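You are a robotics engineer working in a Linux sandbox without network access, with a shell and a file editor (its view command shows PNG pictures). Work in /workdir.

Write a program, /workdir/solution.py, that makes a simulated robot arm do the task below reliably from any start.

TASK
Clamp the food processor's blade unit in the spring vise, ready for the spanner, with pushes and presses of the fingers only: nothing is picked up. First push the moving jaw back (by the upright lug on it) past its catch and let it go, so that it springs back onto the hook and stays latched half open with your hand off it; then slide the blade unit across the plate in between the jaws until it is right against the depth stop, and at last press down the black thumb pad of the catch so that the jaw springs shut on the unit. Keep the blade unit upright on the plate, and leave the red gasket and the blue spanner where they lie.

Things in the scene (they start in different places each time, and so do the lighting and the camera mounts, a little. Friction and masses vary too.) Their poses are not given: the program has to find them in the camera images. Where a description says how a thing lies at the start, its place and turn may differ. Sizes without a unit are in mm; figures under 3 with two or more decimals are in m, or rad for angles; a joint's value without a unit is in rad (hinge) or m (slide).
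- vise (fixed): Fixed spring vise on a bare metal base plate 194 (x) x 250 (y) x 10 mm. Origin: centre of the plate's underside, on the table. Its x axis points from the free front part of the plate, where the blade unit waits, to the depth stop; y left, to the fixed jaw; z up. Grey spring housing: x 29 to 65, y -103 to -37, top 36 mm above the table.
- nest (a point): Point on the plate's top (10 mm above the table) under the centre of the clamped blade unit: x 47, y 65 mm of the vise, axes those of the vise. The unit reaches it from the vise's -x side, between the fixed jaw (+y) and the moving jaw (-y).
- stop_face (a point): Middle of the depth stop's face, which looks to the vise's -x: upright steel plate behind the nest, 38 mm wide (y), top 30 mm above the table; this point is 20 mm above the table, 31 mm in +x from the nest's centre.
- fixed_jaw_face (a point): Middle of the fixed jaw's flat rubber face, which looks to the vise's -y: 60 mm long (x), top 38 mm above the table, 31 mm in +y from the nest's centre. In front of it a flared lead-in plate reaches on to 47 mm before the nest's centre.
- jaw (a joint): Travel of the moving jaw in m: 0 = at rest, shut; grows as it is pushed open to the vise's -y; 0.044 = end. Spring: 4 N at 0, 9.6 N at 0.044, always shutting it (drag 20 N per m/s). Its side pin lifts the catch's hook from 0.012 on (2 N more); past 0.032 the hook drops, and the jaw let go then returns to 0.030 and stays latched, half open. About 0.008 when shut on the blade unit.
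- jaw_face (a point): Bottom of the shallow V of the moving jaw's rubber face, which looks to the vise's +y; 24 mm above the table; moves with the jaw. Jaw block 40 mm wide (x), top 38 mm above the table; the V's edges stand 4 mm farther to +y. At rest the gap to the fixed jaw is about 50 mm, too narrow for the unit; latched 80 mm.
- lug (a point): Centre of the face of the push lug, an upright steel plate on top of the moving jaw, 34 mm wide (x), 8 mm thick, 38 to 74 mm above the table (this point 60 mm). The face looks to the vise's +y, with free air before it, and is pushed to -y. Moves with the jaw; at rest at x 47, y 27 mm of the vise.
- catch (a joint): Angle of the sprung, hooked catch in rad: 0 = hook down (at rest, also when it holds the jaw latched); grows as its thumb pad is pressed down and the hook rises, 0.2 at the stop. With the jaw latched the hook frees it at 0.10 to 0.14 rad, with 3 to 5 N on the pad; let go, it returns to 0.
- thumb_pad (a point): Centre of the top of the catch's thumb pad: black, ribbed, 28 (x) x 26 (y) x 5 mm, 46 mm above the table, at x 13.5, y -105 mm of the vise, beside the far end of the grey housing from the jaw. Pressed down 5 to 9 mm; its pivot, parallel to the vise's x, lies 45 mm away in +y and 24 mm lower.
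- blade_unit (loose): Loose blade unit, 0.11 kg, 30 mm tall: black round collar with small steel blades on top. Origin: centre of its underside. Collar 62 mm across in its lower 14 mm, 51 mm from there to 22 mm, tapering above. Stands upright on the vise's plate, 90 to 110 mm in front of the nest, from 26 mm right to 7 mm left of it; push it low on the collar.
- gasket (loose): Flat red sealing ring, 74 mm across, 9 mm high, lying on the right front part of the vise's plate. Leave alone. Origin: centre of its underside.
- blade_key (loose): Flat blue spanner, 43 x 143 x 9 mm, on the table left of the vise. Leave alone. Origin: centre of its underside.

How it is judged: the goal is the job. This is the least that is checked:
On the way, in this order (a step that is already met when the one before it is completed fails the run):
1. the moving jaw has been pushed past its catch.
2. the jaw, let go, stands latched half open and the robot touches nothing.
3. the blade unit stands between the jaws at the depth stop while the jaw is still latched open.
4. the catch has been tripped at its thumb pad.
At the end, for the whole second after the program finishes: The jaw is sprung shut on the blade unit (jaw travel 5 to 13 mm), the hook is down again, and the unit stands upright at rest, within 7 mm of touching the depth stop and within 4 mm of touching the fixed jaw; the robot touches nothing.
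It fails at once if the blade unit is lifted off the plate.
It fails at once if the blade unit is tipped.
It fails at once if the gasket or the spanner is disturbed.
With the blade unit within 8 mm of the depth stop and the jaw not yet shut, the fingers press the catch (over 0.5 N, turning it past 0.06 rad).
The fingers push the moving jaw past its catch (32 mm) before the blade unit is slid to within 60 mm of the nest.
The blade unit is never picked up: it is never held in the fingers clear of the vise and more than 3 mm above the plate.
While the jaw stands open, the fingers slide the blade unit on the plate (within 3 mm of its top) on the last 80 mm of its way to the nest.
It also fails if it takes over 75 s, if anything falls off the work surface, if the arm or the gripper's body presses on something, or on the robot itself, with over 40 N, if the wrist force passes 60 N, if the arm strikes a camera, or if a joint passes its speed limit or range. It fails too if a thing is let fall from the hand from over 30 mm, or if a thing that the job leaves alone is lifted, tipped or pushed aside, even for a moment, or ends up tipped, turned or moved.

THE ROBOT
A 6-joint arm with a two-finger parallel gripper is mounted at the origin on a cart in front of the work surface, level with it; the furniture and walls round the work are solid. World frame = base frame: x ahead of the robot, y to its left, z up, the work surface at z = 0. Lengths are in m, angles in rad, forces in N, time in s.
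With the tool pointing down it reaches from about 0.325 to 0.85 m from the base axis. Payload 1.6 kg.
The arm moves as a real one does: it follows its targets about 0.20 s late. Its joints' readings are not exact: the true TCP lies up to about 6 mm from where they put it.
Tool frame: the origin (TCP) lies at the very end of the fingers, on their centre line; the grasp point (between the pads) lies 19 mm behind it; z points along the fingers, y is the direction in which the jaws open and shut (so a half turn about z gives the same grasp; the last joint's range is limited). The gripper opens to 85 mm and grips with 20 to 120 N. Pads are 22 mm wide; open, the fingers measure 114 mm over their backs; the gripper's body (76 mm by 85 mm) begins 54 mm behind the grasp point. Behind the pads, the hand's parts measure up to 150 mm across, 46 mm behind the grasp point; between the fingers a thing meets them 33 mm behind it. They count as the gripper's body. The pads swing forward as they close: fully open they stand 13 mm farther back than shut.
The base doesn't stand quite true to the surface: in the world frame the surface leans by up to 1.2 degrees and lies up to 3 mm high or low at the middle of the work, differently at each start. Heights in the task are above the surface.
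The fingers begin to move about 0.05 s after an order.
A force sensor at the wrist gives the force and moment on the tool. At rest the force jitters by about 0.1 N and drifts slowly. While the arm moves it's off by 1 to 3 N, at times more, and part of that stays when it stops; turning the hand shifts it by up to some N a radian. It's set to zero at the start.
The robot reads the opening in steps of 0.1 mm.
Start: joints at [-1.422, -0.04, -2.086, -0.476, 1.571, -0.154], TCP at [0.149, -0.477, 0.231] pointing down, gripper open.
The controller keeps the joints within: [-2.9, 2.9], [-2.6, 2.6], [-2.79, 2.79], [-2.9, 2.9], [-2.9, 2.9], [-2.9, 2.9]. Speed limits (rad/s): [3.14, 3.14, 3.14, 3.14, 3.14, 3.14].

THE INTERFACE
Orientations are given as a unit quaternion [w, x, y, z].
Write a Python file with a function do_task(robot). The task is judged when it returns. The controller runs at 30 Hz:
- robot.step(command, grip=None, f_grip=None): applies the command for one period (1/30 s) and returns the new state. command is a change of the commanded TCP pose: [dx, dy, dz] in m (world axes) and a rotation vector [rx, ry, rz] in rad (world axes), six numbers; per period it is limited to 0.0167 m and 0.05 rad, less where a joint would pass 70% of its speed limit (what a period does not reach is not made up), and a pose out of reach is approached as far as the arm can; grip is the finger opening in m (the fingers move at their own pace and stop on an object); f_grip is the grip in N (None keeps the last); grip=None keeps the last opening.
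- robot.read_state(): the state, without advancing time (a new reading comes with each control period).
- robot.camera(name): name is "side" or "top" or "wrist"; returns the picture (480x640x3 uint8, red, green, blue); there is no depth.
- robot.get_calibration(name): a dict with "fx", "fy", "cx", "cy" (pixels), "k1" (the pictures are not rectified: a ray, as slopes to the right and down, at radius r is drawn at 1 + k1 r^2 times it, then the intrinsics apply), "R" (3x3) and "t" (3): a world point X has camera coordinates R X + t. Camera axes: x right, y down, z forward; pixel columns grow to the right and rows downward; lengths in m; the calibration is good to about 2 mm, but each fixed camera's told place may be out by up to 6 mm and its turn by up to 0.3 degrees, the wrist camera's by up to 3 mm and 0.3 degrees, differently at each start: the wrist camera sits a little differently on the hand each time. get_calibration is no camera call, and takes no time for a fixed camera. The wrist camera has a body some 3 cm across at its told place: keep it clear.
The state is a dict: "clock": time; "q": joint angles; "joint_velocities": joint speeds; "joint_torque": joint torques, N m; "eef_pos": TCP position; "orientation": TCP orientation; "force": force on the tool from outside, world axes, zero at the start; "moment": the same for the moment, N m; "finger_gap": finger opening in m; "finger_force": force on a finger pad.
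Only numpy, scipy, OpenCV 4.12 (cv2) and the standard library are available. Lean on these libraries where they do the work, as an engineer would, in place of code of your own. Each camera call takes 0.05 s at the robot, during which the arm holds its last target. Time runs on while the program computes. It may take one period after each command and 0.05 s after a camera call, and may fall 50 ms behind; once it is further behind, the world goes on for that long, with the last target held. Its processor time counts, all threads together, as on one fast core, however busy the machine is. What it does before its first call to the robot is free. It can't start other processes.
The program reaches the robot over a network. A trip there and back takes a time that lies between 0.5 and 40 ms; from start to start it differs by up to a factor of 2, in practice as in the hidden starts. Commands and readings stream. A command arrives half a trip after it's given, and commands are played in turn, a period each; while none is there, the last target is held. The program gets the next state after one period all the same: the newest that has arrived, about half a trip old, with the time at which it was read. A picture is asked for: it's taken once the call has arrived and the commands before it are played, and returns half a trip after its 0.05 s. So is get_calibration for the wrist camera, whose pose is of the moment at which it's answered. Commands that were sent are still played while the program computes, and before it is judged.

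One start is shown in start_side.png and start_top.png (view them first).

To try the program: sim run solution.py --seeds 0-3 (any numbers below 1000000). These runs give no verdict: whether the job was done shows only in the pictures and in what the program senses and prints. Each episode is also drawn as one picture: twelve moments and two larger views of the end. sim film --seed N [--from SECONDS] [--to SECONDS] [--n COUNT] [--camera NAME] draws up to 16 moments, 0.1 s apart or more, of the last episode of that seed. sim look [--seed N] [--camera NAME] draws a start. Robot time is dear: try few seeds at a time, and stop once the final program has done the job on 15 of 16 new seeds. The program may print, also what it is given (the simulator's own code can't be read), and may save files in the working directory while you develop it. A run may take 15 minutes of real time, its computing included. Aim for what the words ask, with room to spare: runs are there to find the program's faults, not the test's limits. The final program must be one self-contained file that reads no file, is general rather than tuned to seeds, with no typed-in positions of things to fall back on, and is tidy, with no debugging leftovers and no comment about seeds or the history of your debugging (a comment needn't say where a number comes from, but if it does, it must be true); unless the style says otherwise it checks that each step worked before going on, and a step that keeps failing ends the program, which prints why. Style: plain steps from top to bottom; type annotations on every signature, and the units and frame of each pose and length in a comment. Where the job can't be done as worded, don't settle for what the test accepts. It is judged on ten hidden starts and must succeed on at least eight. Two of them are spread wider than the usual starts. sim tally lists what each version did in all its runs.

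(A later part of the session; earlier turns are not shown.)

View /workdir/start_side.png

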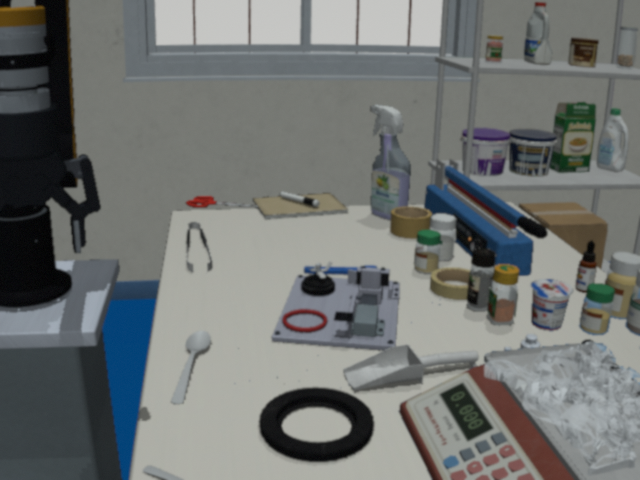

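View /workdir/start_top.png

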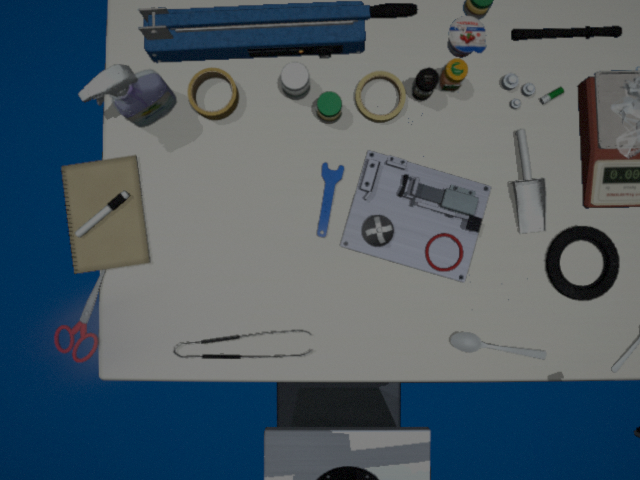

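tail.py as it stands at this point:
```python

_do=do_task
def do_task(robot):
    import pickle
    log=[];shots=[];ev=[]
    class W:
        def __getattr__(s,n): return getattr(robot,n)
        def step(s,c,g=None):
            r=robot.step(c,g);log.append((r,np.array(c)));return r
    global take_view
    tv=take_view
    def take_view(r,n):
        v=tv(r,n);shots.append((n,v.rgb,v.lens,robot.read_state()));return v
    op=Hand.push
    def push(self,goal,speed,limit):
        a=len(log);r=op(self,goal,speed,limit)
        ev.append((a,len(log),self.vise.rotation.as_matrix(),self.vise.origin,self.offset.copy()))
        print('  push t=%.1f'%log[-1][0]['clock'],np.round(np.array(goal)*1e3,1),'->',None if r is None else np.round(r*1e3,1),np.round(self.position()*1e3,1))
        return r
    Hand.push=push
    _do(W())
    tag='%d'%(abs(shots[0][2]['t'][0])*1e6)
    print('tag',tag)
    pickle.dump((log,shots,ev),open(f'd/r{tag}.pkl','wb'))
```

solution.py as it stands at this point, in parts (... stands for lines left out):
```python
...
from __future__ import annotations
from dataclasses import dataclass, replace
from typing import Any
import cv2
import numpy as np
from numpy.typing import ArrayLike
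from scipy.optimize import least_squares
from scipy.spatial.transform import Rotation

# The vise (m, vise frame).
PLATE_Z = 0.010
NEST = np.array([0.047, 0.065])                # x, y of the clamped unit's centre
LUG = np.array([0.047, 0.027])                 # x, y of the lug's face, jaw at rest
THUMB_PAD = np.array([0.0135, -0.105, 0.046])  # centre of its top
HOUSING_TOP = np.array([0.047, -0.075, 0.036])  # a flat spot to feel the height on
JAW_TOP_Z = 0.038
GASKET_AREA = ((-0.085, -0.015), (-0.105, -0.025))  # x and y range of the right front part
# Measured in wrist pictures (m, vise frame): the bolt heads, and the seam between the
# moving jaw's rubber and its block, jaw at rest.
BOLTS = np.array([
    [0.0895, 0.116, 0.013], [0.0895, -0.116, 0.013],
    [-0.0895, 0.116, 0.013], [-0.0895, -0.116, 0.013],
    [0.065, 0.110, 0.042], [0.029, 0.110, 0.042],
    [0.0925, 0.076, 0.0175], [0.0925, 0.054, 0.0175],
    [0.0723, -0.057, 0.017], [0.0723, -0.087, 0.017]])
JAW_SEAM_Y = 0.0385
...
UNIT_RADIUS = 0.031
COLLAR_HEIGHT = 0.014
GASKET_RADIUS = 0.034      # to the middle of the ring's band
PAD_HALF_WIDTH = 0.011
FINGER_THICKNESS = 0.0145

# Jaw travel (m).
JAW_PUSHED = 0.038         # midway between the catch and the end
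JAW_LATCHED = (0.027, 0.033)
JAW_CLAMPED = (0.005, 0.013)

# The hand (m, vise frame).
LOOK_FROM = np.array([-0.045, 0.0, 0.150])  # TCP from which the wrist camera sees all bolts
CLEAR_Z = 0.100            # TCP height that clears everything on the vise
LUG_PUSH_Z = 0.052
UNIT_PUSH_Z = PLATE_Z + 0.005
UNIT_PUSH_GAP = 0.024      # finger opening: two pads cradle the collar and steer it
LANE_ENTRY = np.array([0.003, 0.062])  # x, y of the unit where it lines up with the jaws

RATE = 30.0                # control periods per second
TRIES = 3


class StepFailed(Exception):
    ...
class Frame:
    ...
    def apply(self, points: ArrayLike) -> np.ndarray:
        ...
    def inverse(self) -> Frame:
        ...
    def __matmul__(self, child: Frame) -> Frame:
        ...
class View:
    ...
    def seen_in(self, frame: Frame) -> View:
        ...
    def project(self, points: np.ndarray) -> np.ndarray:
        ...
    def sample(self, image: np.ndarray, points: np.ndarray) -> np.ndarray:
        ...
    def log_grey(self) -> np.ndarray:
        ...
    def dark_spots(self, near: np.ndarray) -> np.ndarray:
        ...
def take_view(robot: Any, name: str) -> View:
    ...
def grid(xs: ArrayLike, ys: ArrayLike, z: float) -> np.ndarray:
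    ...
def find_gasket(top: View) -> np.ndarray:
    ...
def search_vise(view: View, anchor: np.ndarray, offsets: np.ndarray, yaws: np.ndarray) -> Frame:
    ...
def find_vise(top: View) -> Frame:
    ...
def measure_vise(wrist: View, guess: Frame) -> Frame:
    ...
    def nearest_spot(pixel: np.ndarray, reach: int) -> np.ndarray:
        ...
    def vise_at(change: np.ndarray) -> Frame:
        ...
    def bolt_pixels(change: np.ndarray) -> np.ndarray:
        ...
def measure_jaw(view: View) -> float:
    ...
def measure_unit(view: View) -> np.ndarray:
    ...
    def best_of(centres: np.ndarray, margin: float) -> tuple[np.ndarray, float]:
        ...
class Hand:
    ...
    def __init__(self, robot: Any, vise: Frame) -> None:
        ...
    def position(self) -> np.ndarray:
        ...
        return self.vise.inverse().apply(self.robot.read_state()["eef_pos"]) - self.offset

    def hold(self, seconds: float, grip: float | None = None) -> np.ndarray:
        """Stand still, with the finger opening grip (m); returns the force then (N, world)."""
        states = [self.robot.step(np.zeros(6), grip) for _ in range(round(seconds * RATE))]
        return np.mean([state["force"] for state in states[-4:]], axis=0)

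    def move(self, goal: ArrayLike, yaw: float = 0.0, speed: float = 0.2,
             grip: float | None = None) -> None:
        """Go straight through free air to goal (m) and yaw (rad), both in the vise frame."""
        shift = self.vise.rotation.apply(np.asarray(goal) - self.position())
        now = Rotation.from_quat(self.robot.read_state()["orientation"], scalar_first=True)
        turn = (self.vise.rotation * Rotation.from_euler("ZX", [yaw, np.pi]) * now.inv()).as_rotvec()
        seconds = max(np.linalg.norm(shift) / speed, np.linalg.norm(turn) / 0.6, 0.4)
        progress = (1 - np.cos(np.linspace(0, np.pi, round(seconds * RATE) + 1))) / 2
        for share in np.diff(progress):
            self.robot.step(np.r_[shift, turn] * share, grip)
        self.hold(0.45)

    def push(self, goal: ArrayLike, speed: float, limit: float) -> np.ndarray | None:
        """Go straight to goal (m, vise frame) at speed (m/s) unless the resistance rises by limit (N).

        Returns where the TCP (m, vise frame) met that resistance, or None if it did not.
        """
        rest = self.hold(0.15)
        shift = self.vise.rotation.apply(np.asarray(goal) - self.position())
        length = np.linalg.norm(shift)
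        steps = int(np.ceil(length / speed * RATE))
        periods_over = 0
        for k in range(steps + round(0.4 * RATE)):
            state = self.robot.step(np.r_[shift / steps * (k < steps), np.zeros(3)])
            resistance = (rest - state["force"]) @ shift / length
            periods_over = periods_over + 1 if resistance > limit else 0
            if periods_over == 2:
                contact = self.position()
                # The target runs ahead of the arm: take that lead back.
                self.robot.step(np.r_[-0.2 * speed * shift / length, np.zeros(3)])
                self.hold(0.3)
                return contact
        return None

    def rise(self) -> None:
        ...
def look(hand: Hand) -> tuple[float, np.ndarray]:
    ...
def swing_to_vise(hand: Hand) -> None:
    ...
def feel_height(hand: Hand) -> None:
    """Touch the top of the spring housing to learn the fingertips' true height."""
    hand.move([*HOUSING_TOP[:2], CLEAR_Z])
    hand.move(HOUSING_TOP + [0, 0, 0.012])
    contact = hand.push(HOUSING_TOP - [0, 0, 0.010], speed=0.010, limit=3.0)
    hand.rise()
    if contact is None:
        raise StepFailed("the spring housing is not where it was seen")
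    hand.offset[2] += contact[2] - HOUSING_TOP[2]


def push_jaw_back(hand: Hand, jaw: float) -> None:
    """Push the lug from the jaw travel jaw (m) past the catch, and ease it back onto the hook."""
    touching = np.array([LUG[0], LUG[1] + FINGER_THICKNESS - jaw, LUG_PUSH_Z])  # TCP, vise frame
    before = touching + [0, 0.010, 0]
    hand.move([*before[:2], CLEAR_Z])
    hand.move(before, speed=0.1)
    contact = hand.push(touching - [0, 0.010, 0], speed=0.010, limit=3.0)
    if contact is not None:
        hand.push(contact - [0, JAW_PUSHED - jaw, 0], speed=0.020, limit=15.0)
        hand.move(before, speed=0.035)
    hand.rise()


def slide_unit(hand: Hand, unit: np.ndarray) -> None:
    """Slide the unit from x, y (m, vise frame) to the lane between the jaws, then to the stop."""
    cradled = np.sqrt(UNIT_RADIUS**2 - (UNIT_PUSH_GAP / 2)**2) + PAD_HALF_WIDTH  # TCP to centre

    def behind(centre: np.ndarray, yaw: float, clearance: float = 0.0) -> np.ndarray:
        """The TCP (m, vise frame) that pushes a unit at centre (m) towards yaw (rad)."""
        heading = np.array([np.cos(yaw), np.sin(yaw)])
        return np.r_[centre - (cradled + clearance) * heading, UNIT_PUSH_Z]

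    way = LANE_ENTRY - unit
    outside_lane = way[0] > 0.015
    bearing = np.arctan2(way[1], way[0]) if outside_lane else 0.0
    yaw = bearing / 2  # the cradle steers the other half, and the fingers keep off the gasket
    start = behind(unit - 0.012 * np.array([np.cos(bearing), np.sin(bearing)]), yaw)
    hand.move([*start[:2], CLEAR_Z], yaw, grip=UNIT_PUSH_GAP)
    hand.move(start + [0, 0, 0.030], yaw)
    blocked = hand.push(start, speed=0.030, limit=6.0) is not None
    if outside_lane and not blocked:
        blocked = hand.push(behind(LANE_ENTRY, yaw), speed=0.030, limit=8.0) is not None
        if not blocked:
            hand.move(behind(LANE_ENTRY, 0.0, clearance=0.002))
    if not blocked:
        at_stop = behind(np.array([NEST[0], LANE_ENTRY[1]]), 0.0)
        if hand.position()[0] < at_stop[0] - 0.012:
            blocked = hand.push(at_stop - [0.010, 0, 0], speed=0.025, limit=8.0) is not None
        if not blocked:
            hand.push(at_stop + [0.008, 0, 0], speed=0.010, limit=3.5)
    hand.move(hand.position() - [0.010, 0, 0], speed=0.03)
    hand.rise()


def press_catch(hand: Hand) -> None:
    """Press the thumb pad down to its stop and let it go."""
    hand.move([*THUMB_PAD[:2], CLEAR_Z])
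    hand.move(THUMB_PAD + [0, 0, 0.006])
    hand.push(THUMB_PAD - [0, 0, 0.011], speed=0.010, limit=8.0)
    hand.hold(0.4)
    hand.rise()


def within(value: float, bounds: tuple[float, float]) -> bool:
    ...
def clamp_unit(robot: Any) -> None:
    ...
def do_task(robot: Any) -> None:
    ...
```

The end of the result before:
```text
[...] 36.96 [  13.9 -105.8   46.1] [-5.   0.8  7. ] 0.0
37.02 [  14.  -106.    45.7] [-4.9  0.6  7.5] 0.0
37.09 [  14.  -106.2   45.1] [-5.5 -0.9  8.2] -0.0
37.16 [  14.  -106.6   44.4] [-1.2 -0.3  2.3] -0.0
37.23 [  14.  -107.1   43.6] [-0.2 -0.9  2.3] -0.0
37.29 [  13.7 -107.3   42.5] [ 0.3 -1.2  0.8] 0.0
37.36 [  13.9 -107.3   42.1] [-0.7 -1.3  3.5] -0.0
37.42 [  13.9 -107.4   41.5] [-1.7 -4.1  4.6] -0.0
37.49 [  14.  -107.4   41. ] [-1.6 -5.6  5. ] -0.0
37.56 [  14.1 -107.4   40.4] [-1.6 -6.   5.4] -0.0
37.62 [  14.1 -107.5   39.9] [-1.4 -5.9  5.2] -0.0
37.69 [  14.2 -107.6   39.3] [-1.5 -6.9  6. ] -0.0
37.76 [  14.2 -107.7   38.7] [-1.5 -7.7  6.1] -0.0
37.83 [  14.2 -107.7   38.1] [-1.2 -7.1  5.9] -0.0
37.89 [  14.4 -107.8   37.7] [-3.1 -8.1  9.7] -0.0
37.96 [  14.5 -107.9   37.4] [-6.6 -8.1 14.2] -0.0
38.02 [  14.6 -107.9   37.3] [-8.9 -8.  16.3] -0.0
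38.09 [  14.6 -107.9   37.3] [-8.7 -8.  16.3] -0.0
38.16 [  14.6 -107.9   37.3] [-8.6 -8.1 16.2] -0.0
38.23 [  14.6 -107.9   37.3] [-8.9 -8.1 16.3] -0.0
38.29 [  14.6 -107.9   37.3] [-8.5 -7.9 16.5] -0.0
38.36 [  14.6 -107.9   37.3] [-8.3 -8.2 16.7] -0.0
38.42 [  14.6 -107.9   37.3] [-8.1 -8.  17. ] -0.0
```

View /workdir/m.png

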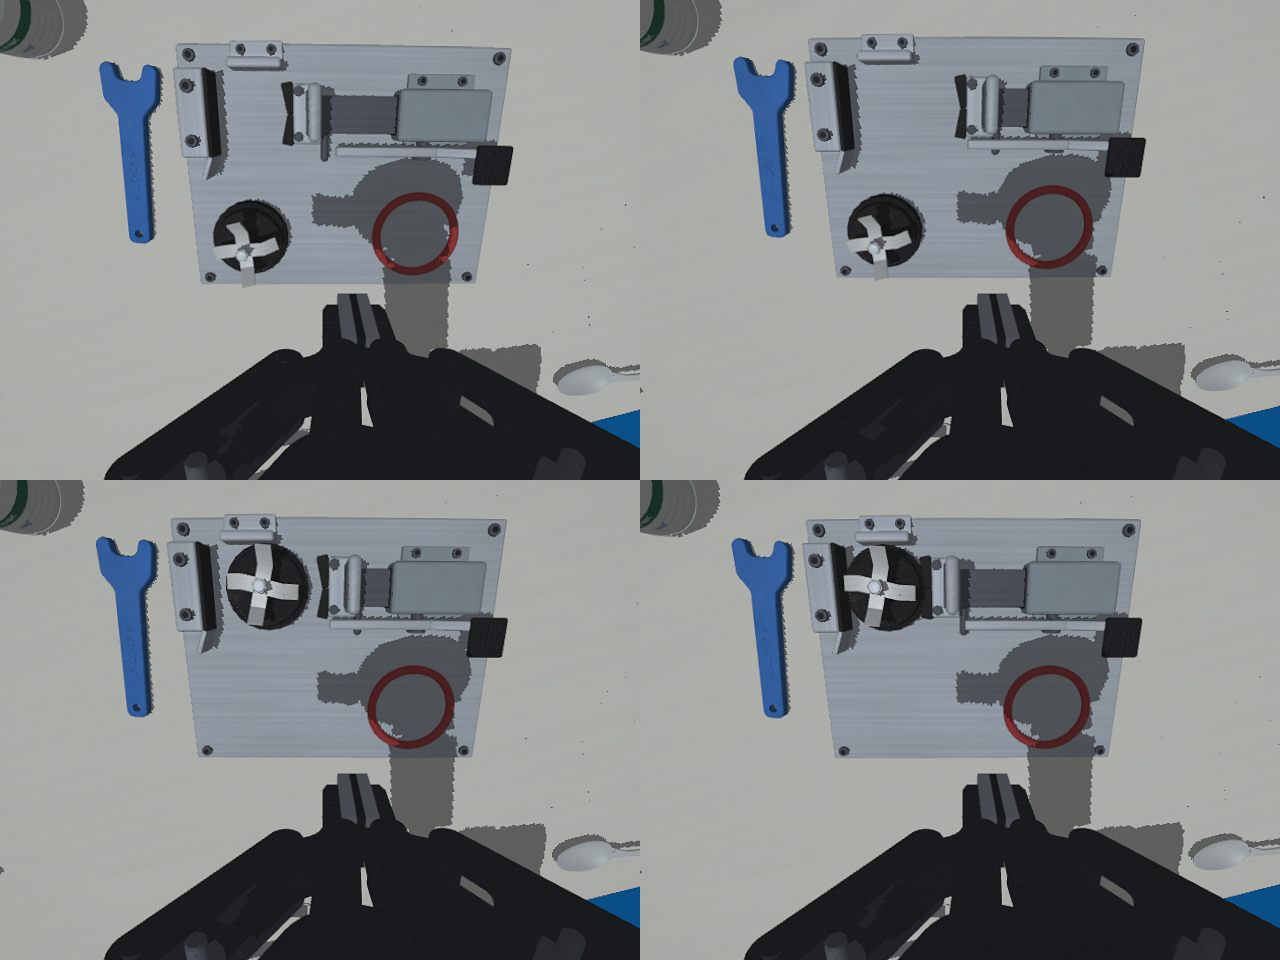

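```bash
cd /workdir; sim film --seed 0 --from 23.5 --to 31 --n 9 --camera wrist; sim film --seed 0 --from 12.5 --to 15.5 --n 4 --camera wrist
```

```text
picture: /workdir/pics/part_0_0.png
picture: /workdir/pics/part_1_0.png
```

View /workdir/pics/part_0_0.png

View /workdir/pics/part_1_0.png

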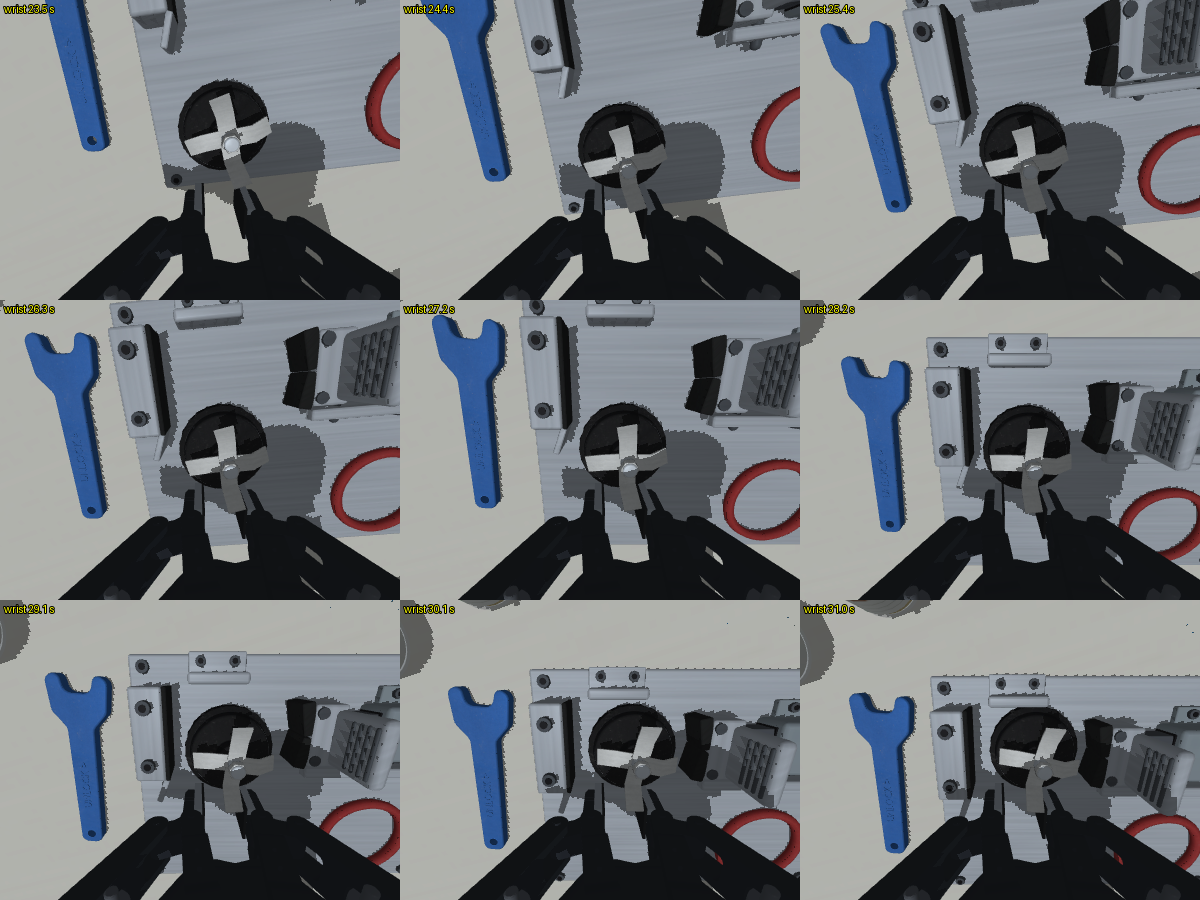

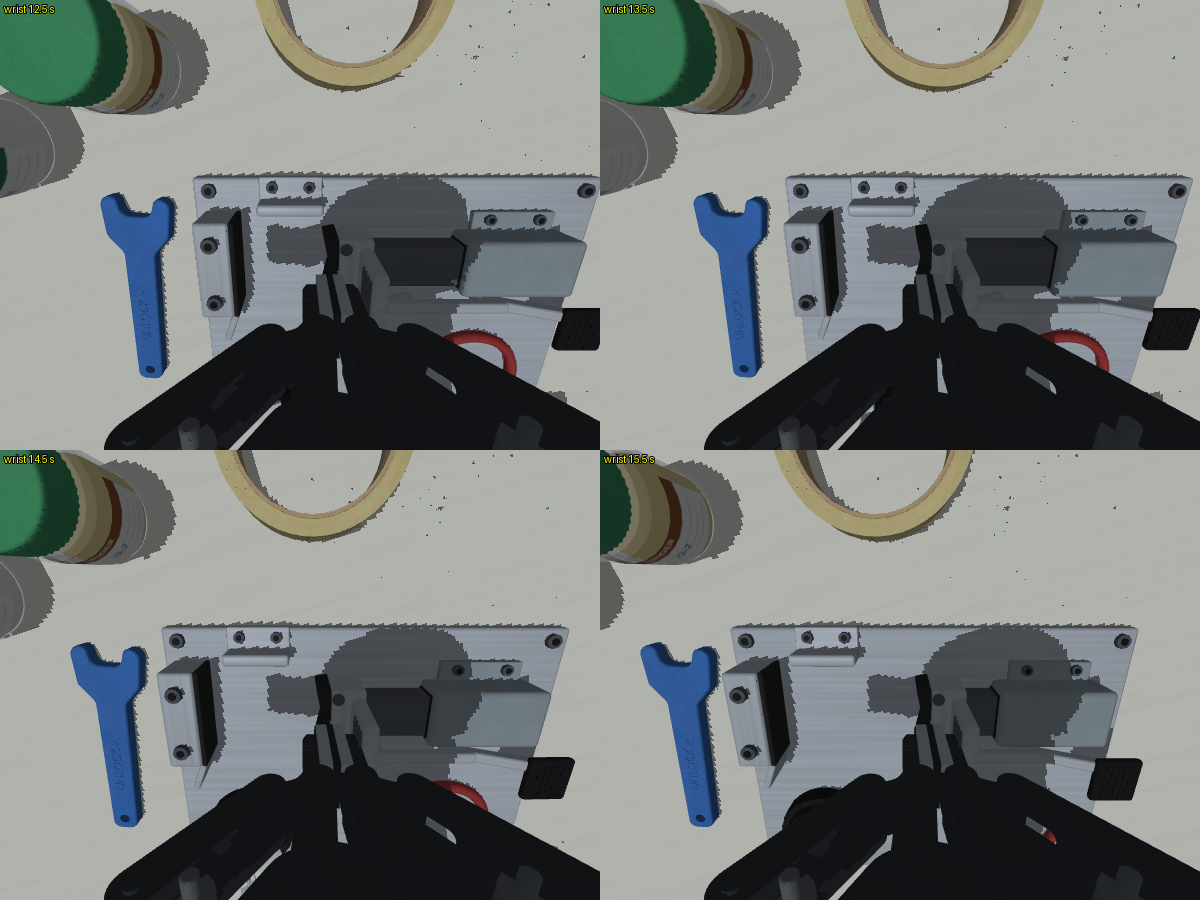

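```bash
cd /workdir; sim film --seed 0 --from 25.8 --to 30.9 --n 2 --camera wrist;sim film --seed 0 --from 25.8 --to 28.8 --n 2 --camera side; python3 -c "
import cv2,numpy as np
a=cv2.imread('pics/part_2_0.png');b=cv2.imread('pics/part_3_0.png');print(a.shape,b.shape)
h,w=a.shape[:2];w//=2
g=lambda x:(255*(x/255.)**0.5).astype(np.uint8)
r1=np.hstack([cv2.resize(g(a[int(h*.3):int(h*.8),i*w+int(w*.4):i*w+int(w*.775)]),(800,800),interpolation=cv2.INTER_CUBIC) for i in (0,1)])
r2=np.hstack([cv2.resize(g(b[int(h*.4):int(h*.7),i*w+int(w*.42):i*w+int(w*.645)]),(800,800),interpolation=cv2.INTER_CUBIC) for i in (0,1)])
cv2.imwrite('z.png',np.vstack([r1,r2]))
"
```

View /workdir/z.png

```text
picture: /workdir/pics/part_2_0.png
picture: /workdir/pics/part_3_0.png
(450, 1200, 3) (450, 1200, 3)
```

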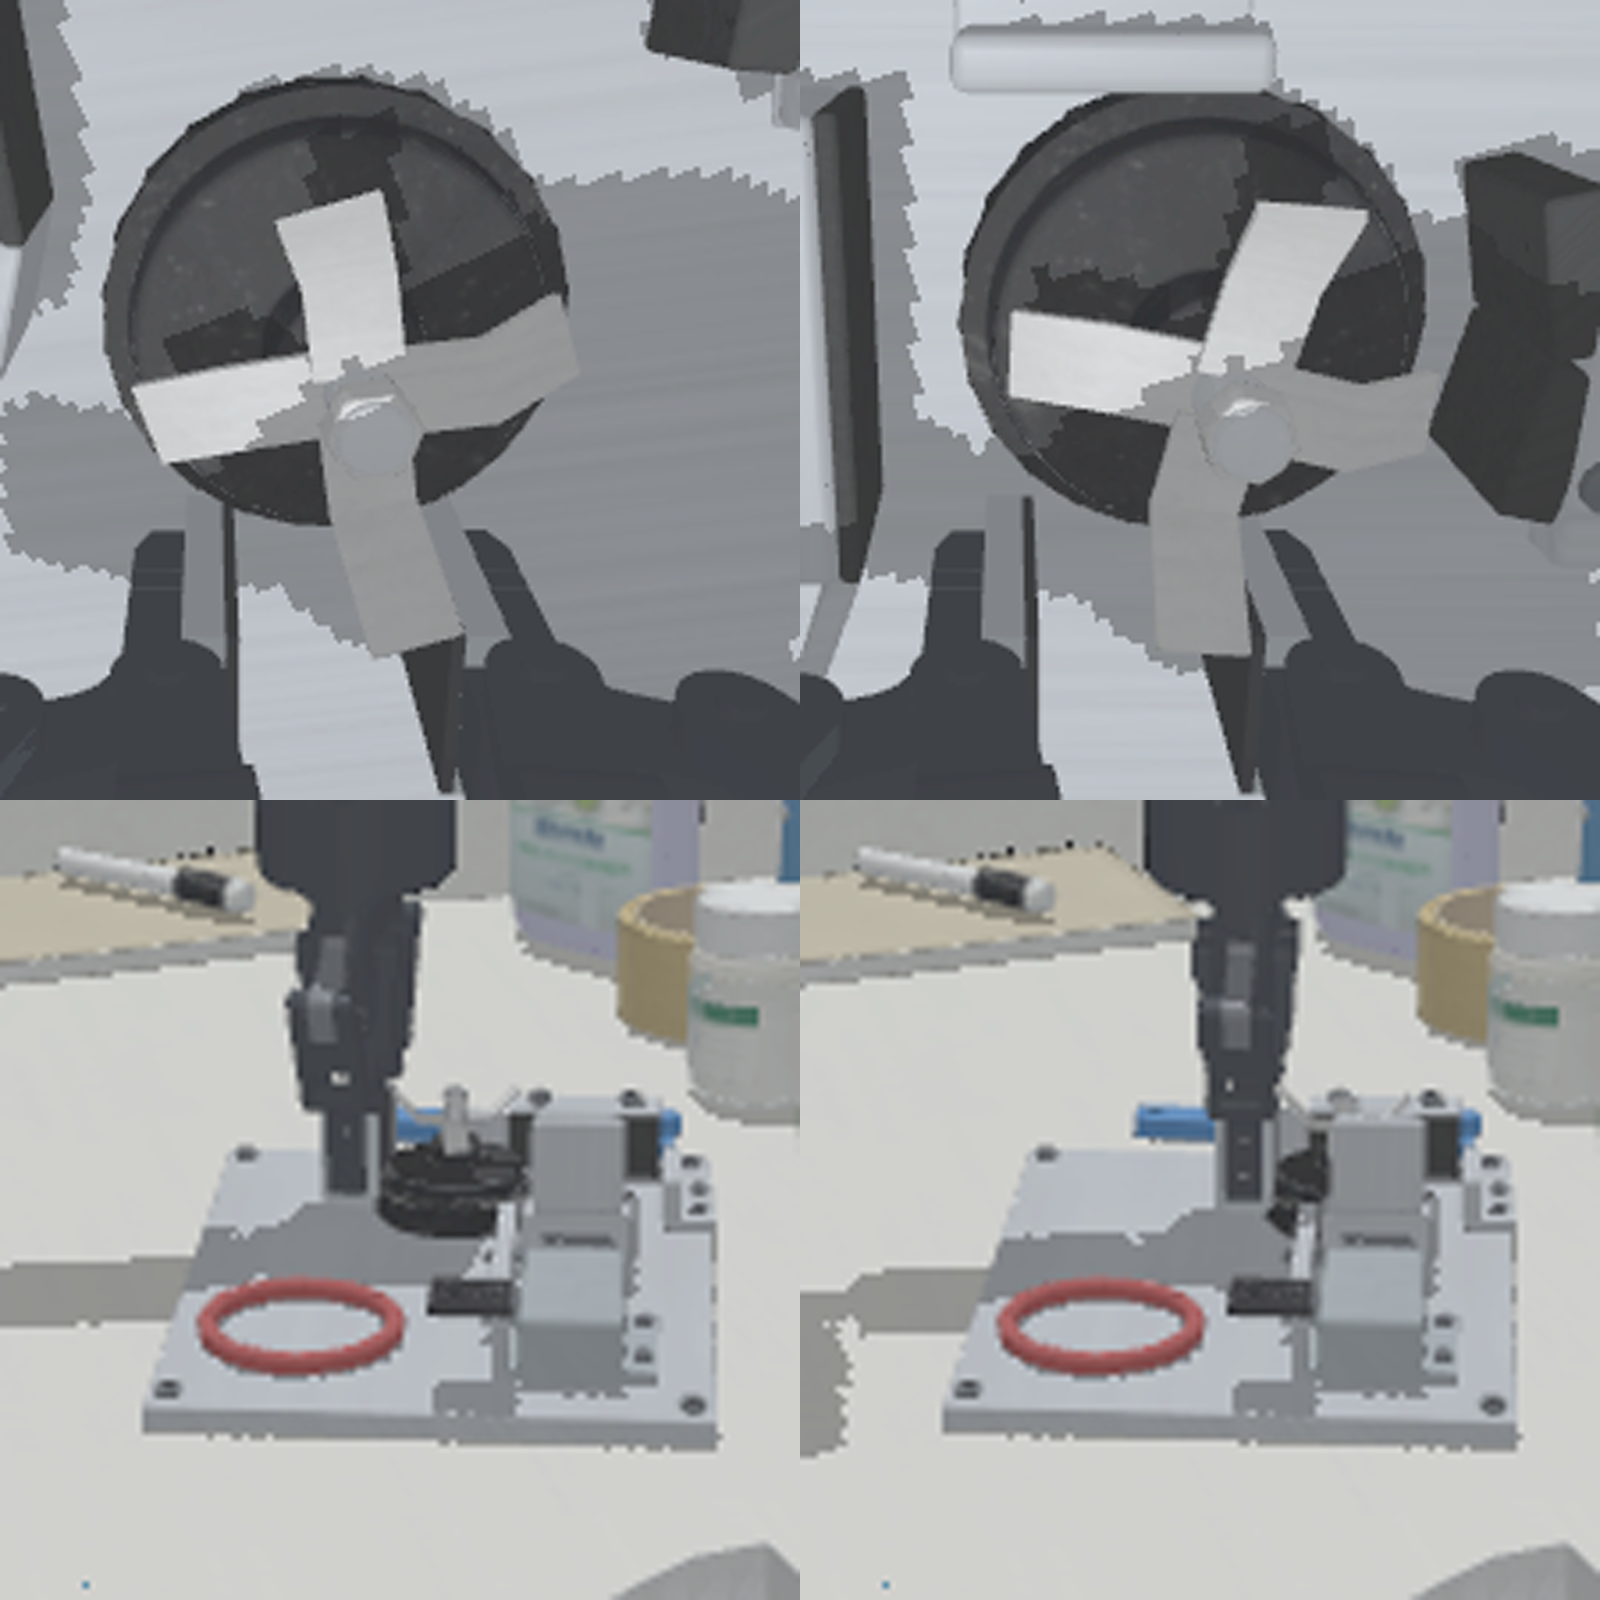

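```bash
cd /workdir; cat > t2.py <<'E'
import pickle,sys,numpy as np,cv2
from solution import *
np.set_printoptions(precision=2,suppress=True)
log,shots,ev=pickle.load(open(f'd/r56398.pkl','rb'))
for a,b,R,o,off in ev: print(Rotation.from_matrix(R).as_euler('ZYX',True),o*1e3,off*1e3,log[b-1][0]['eef_pos']*1e3,(Rotation.from_quat(log[b-1][0]['orientation'],scalar_first=True)).as_euler('ZYX',True))
for n,rgb,c,s in shots[1:]:
    w=View(rgb,c,Frame(Rotation.from_matrix(c['R']),c['t']));f=measure_vise(w,Frame(Rotation.from_matrix(R),o))
    v=w.seen_in(f);P=np.array([[97,125,10],[97,-125,10],[-97,125,10],[-97,-125,10]])/1e3
    print(f.origin*1e3,f.rotation.as_euler('ZYX',True),v.pose.inverse().origin*1e3,v.project(P).ravel())
E
python3 t2.py
```

```text
[-16.84   0.43   0.87] [592.23 -41.01  -1.28] [0. 0. 0.] [ 615.96 -127.9    35.34] [ -16.88    0.3  -179.12]
[-16.84   0.43   0.87] [592.23 -41.01  -1.28] [0.   0.   2.21] [648.86 -16.92  52.88] [ -16.77    0.44 -179.17]
[-16.84   0.43   0.87] [592.23 -41.01  -1.28] [0.   0.   2.21] [638.7  -50.22  52.56] [ -16.75    0.44 -179.04]
[-16.83   0.36   0.8 ] [592.25 -40.86  -1.37] [0.   0.   2.21] [519.44  68.86  17.6 ] [ -24.21    0.46 -179.34]
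[-16.83   0.36   0.8 ] [592.25 -40.86  -1.37] [0.   0.   2.21] [576.77  33.54  16.9 ] [ -24.21    0.46 -179.34]
[-16.83   0.36   0.8 ] [592.25 -40.86  -1.37] [0.   0.   2.21] [607.51  19.13  16.89] [ -16.83    0.35 -179.18]
[-16.83   0.36   0.8 ] [592.25 -40.86  -1.37] [0.   0.   2.21] [621.29  15.05  16.36] [ -16.83    0.46 -179.2 ]
[-16.88   0.36   0.78] [592.16 -41.29  -1.2 ] [0.   0.   2.21] [ 574.91 -149.35   36.76] [ -17.02    0.11 -179.39]
[592.22 -40.99  -1.19] [-16.86   0.4    0.9 ] [ 40.95  23.81 294.  ] [175.71  43.46 511.25  47.76 201.14 283.1  474.68 282.61]
[592.17 -40.84  -1.29] [-16.86   0.44   0.82] [ 37.64  12.81 295.99] [168.18  38.27 504.58  38.4  196.69 276.67 470.03 276.5 ]
[592.16 -41.28  -1.22] [-16.87   0.35   0.78] [ 37.77  13.99 296.32] [170.55  38.25 506.56  38.78 198.37 276.35 471.4  276.6 ]
[592.2  -40.81  -1.29] [-16.84   0.45   0.83] [ 37.43  11.88 297.14] [166.18  39.63 500.72  39.32 195.12 277.16 467.61 276.22]
```

```bash
cd /workdir; cat > t3.py <<'E'
import pickle,sys,numpy as np,cv2
from solution import *
log,shots,ev=pickle.load(open(f'd/r56398.pkl','rb'))
S,_=pickle.load(open('d/p1.pkl','rb'))
V=Frame(Rotation.from_matrix(ev[4][2]),ev[4][3])
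def tool(s): return Frame(Rotation.from_quat(s['orientation'],scalar_first=True),s['eef_pos'])
c=shots[1][2];HE=Frame(Rotation.from_matrix(c['R']),c['t'])@tool(shots[1][3])
a=cv2.imread('pics/part_2_0.png');b=cv2.imread('pics/part_3_0.png')
rows=[]
for img,ts,cam,box in((a,(25.8,30.9),'w',(200,120,520,400)),(b,(25.8,28.8),'s',(270,210,430,350))):
  r=[]
  for i,t in enumerate(ts):
    s=min(log,key=lambda l:abs(l[0]['clock']-t))[0];T=tool(s)
    im=cv2.resize(img[:,i*600:(i+1)*600],(640,480),interpolation=cv2.INTER_CUBIC)
    v=View(im,c,HE@T.inverse()) if cam=='w' else View(im,S[1][1],Frame(Rotation.from_matrix(S[1][1]['R']),S[1][1]['t']))
    k=800/(box[2]-box[0]);im=cv2.resize((255*(im/255.)**.5).astype(np.uint8)[box[1]:box[3],box[0]:box[2]],None,fx=k,fy=k,interpolation=cv2.INTER_CUBIC)
    def dots(P,col):
        for p in v.project(np.array(P)): cv2.circle(im,tuple(((p-box[:2]+.5)*k).round().astype(int).tolist()),3,col,-1)
    dots(V.apply(BOLTS),(0,255,0))
    dots(T.apply([[x,y,0] for x in(-.011,.011) for y in (-.019,-.012,.012,.019)]),(0,0,255))
    u=(.003,.062) if t<26 else (.0475,.0535)
    for z,col in((.01,(255,0,0)),(.024,(0,255,255))): dots(V.apply([[u[0]+.031*np.cos(q),u[1]+.031*np.sin(q),z] for q in np.linspace(0,6.28,30)]),col)
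    r.append(im)
  rows.append(np.hstack(r))
cv2.imwrite('z.png',np.vstack(rows))
E
python3 t3.py
```

View /workdir/z.png

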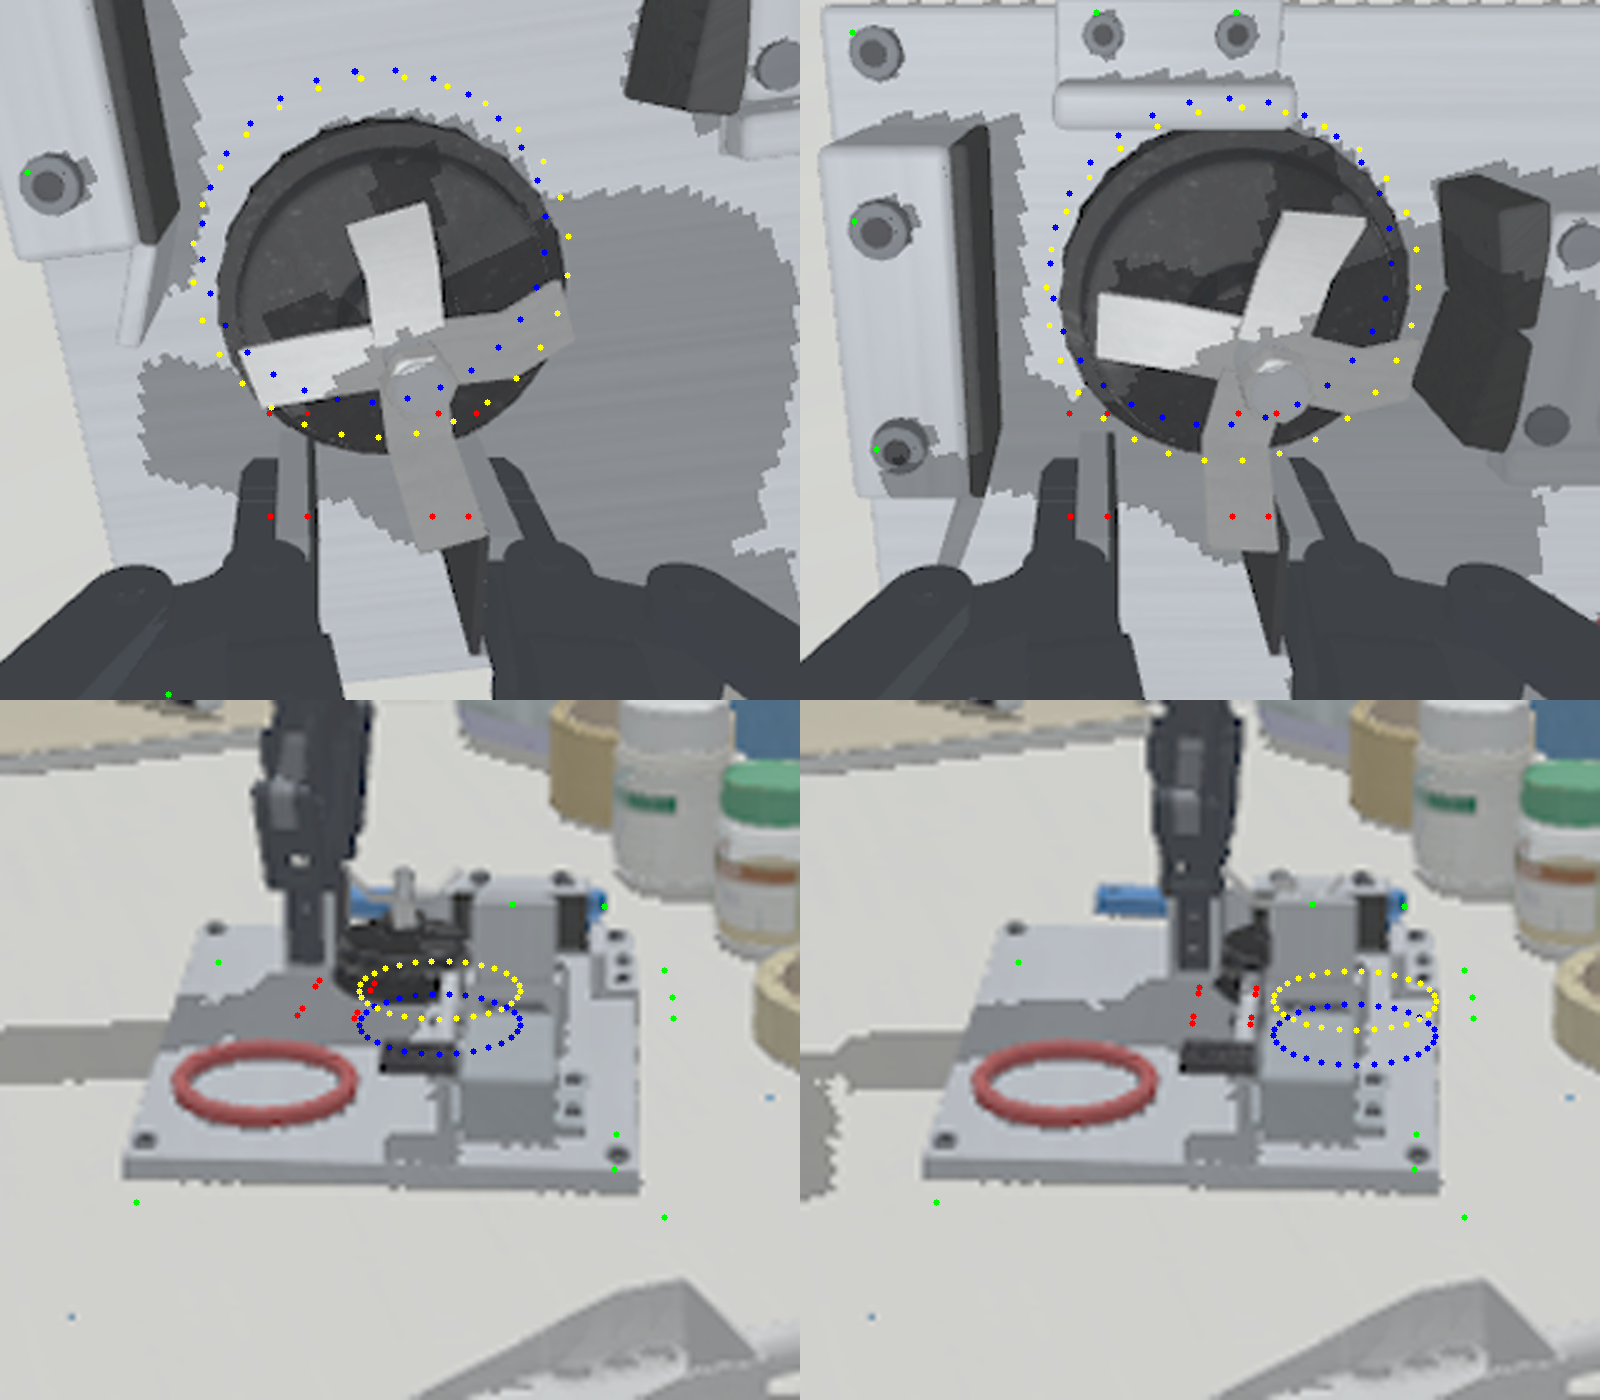

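```bash
cd /workdir; cat >> tri.py <<'E'
print('TIP')
for o in ({0:(250,286),1:(877-640,272),3:(136,861-480),4:(955-640,677-480)},{0:(244,256),1:(869-640,236),3:(123,831-480),4:(946-640,635-480)},{0:(218,254),1:(838-640,237),4:(902-640,640-480)}):
    r=least_squares(lambda X:np.concatenate([proj(W[i][1],X)-o[i] for i in o]),[0.6,0,0.01]);print(R.inv().apply(r.x-t)*1e3,r.fun)
log=[l[0] for l in pickle.load(open('d/r56398.pkl','rb'))[0]]+L
q=np.array([l['q'] for l in log]);p=np.array([l['eef_pos'] for l in log])
rr=p[:,0]*np.cos(q[:,0])+p[:,1]*np.sin(q[:,0]);print('lat',np.mean(-p[:,0]*np.sin(q[:,0])+p[:,1]*np.cos(q[:,0])))
def fk(x,q):
    a=q[:,1];b=a-q[:,2];c=b+q[:,3]
    return x[0]*np.sin(a)+x[1]*np.sin(b)+x[2], x[0]*np.cos(a)+x[1]*np.cos(b)+x[3]
r=least_squares(lambda x:np.r_[fk(x,q)[0]-rr,fk(x,q)[1]-p[:,2]],[.5,.5,0,0]);np.set_printoptions(precision=3);print(r.x,r.fun.std())
for R_ in (.36,.325,.30,.28):
  for z in(.015,.1):
    s=least_squares(lambda y:np.ravel(fk(r.x,np.array([[0,y[0],y[1],0]])))-[R_,z],[.2,-2.3]);print(R_,z,s.x)
E
python3 tri.py | sed -n '/TIP/,$p'
```

```text
TIP
[-74.33  70.95  59.53] [ 1.45 -1.11  0.02 -1.54 -1.45  0.08  0.15  2.  ]
[-51.74  75.04  58.43] [ 0.31  0.83 -1.05 -0.23 -0.1  -0.72  0.75  0.21]
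[-55.84  99.73  41.86] [-0.42  0.86 -1.05 -2.06  1.18  1.14]
lat 0.07875775411492686
[0.366 0.346 0.202 0.024] 0.0009160929662543644
0.36 0.015 [ 0.404 -2.696]
0.36 0.1 [-0.088 -2.646]
0.325 0.015 [ 0.406 -2.797]
0.325 0.1 [-0.213 -2.736]
0.3 0.015 [ 0.431 -2.869]
0.3 0.1 [-0.324 -2.795]
0.28 0.015 [ 0.478 -2.926]
0.28 0.1 [-0.435 -2.839]
```

```bash
cd /workdir; python3 - <<'E'
s=open('solution.py').read()
a=s.index("def slide_unit");b=s.index("def press_catch")
s=s[:a]+'''def slide_unit(hand: Hand, unit: np.ndarray) -> None:
    """Slide the unit from x, y (m, vise frame) to the lane between the jaws, then to the stop."""
    cradled = np.sqrt(UNIT_RADIUS**2 - (UNIT_PUSH_GAP / 2)**2) + PAD_HALF_WIDTH  # TCP to centre

    def behind(x: float, y: float) -> np.ndarray:
        """The TCP (m, vise frame) that cradles a unit centred at x, y (m, vise frame)."""
        return np.array([x - cradled, y, UNIT_PUSH_Z])

    start = behind(unit[0] - 0.014, unit[1])
    hand.move([*start[:2], CLEAR_Z], grip=UNIT_PUSH_GAP)
    hand.move([*start[:2], UNIT_TOP_Z + 0.005])
    # Down, into the cradle, across to the lane, along it; the hand never backs up on the
    # way, since that makes the fingertips bob and bear down on the collar.
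    centres = [(unit[0] + 0.004, unit[1]), LANE_ENTRY, (NEST[0] - 0.008, LANE_ENTRY[1])]
    route = [start] + [behind(x, y) for x, y in centres if unit[0] < x < NEST[0] - 0.007]
    if all(hand.push(goal, speed=0.022, limit=6.0) is None for goal in route):
        hand.push(behind(NEST[0] + 0.012, LANE_ENTRY[1]), speed=0.007, limit=3.5)
    hand.move(hand.position() - [0.008, 0, 0], speed=0.03)
    hand.rise()


'''+s[b:]
s=s.replace("UNIT_PUSH_GAP = 0.024 ","UNIT_PUSH_GAP = 0.034 ").replace("[0.003, 0.062]","[0.012, 0.060]")
s=s.replace("JAW_TOP_Z = 0.038\n","JAW_TOP_Z = 0.038\nUNIT_TOP_Z = 0.040         # top of the unit's collar\n")
s=s.replace("JAW_PUSHED = 0.038         # midway between the catch and the end","JAW_PUSHED = 0.040         # between the catch and the end; the arm gives a little")
s=s.replace('''goal: ArrayLike, yaw: float = 0.0, speed: float = 0.2,
             grip: float | None = None) -> None:
        """Go straight through free air to goal (m) and yaw (rad), both in the vise frame."""''','''goal: ArrayLike, speed: float = 0.2, grip: float | None = None) -> None:
        """Go straight through free air to goal (m, vise frame) at a mean speed (m/s)."""''')
s=s.replace('Rotation.from_euler("ZX", [yaw, np.pi])','Rotation.from_euler("x", np.pi)')
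s=s.replace("np.r_[-0.2 * speed","np.r_[-0.35 * speed")
s=s.replace("HOUSING_TOP + [0, 0, 0.012]","HOUSING_TOP + [0, 0, 0.010]").replace("HOUSING_TOP - [0, 0, 0.010], speed=0.010","HOUSING_TOP - [0, 0, 0.010], speed=0.007")
s=s.replace("speed=0.020, limit=15.0","speed=0.020, limit=18.0")
s=s.replace("THUMB_PAD - [0, 0, 0.011], speed=0.010, limit=8.0","THUMB_PAD - [0, 0, 0.009], speed=0.008, limit=14.0")
open('solution.py','w').write(s)
E
cat solution.py tail.py > dev.py; sim run dev.py --seeds 0-2
cat > an2.py <<'E'
import pickle,sys,numpy as np,cv2
from solution import *
np.set_printoptions(precision=1,suppress=True)
rows=[]
for tag in sys.argv[1:]:
    log,shots,ev=pickle.load(open(f'd/r{tag}.pkl','rb'))
    W=[s[1][...,::-1] for s in shots if s[0]=='wrist'];rows.append(np.hstack([w[:330,80:560] for w in (W[:2]+W[-2:])]))
    n,rgb,c,s=shots[1];T=Frame(Rotation.from_quat(s['orientation'],scalar_first=True),s['eef_pos'])
    p=View(rgb,c,Frame(Rotation.from_matrix(c['R']),c['t'])).project(T.apply([.011,0,0]))
    g=rgb[int(p[1])-20:int(p[1])+20,int(p[0])-20:int(p[0])+20,1]<50;r=np.argmax(g.any(1));print(tag,'tip px off',np.array([np.where(g[r+1])[0].mean()+int(p[0])-20,r+int(p[1])-20])-p,'q3min',min(l[0]['q'][2] for l in log))
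    for k,(a,b,R,o,off) in enumerate(ev):
        F=np.array([s['force']@R for s,c in log[a:b]]);F-=F[:4].mean(0);print('   ',k,F.min(0),F.max(0))
cv2.imwrite('m.png',np.vstack(rows))
E
```

```text
seed 0: ran (44.73 s, 0.68 s of it while the program computed)
  peaks (forces smoothed over 0.04 s; joint_speed as a share of its limit): {'wrist_N': 16.62, 'joint_speed': 0.23}
  printed:
    seen: jaw 0.5 mm open, unit [-97.5  11. ] mm from the nest
      push t=8.7 [ 47. -75.  26.] -> [ 47.4 -75.7  38.2] [ 47.5 -75.7  38.2]
      push t=13.4 [47. 31. 52.] -> [46.8 41.1 51.7] [46.8 40.7 51.7]
      push t=16.0 [46.8  1.6 51.7] -> None [46.8  5.7 51.9]
    seen: jaw 30.5 mm open, unit [-97.5  11. ] mm from the nest
      push t=23.8 [-101.4   76.    15. ] -> None [-101.6   76.1   14.8]
      push t=25.2 [-83.4  76.   15. ] -> None [-83.5  75.9  15. ]
      push t=28.5 [-24.9  60.   15. ] -> None [-25.1  60.1  15. ]
      push t=30.2 [ 2.1 60.  15. ] -> None [ 1.9 60.  15. ]
      push t=33.0 [22.1 60.  15. ] -> [16.4 60.1 14.7] [16.5 60.1 14.5]
    seen: jaw 30.5 mm open, unit [ 1. -6.] mm from the nest
      push t=40.6 [  13.5 -105.    37. ] -> None [  14.3 -107.6   37.9]
    seen: jaw 8.0 mm open, unit [-0.5  0.5] mm from the nest
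    done: the blade unit is clamped
    tag 56398
seed 1: ran (45.76 s, 0.46 s of it while the program computed)
  peaks (forces smoothed over 0.04 s; joint_speed as a share of its limit): {'wrist_N': 13.98, 'joint_speed': 0.28}
  printed:
    seen: jaw 0.5 mm open, unit [-104.5  -11.5] mm from the nest
      push t=9.5 [ 47. -75.  26.] -> [ 47.4 -75.1  38.7] [ 47.6 -75.1  38.7]
      push t=14.5 [47. 31. 52.] -> [47.  38.3 51.8] [47.  38.3 51.8]
      push t=17.1 [47.  -1.2 51.8] -> None [46.9  1.4 51.9]
    seen: jaw 30.5 mm open, unit [-105.   -11.5] mm from the nest
      push t=24.9 [-108.9   53.5   15. ] -> None [-109.    53.6   14.8]
      push t=26.3 [-90.9  53.5  15. ] -> None [-91.4  53.1  14.9]
      push t=29.8 [-24.9  60.   15. ] -> None [-24.9  60.6  15. ]
      push t=31.6 [ 2.1 60.  15. ] -> None [ 2. 60. 15.]
      push t=34.2 [22.1 60.  15. ] -> [15.  59.9 14.7] [15.2 59.8 14.5]
    seen: jaw 30.5 mm open, unit [ 0.5 -1. ] mm from the nest
      push t=41.7 [  13.5 -105.    37. ] -> None [  14.6 -106.8   38.8]
    seen: jaw 8.0 mm open, unit [0.5 2. ] mm from the nest
    done: the blade unit is clamped
    tag 50322
seed 2: ran (45.21 s, 0.58 s of it while the program computed)
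  peaks (forces smoothed over 0.04 s; joint_speed as a share of its limit): {'wrist_N': 24.66, 'joint_speed': 0.27}
  printed:
    seen: jaw 0.0 mm open, unit [-90.5 -15.5] mm from the nest
      push t=8.8 [ 47. -75.  26.] -> [ 47.4 -75.7  39.8] [ 47.4 -75.7  39.8]
      push t=13.5 [47.  31.5 52. ] -> [46.9 42.1 51.8] [46.7 42.1 51.9]
      push t=16.0 [46.9  2.1 51.8] -> None [47.1  5.  52.1]
    seen: jaw 29.5 mm open, unit [-90.  -15.5] mm from the nest
      push t=23.8 [-93.9  49.5  15. ] -> None [-94.4  49.4  14.7]
      push t=25.2 [-75.9  49.5  15. ] -> None [-75.7  49.5  15.1]
      push t=28.1 [-24.9  60.   15. ] -> None [-25.1  60.   15. ]
      push t=29.8 [ 2.1 60.  15. ] -> None [ 1.9 60.  15. ]
      push t=32.5 [22.1 60.  15. ] -> [15.6 60.1 14.7] [15.7 60.2 14.5]
    seen: jaw 29.5 mm open, unit [ 0.  -4.5] mm from the nest
      push t=41.1 [  13.5 -105.    37. ] -> None [  14.7 -107.3   37.9]
    seen: jaw 7.0 mm open, unit [0.5 2. ] mm from the nest
    done: the blade unit is clamped
    tag 61795
seed 0 drawn, picture: /workdir/pics/film_6_0.png
seed 1 drawn, picture: /workdir/pics/film_6_1.png
seed 2 drawn, picture: /workdir/pics/film_6_2.png
3 run
```

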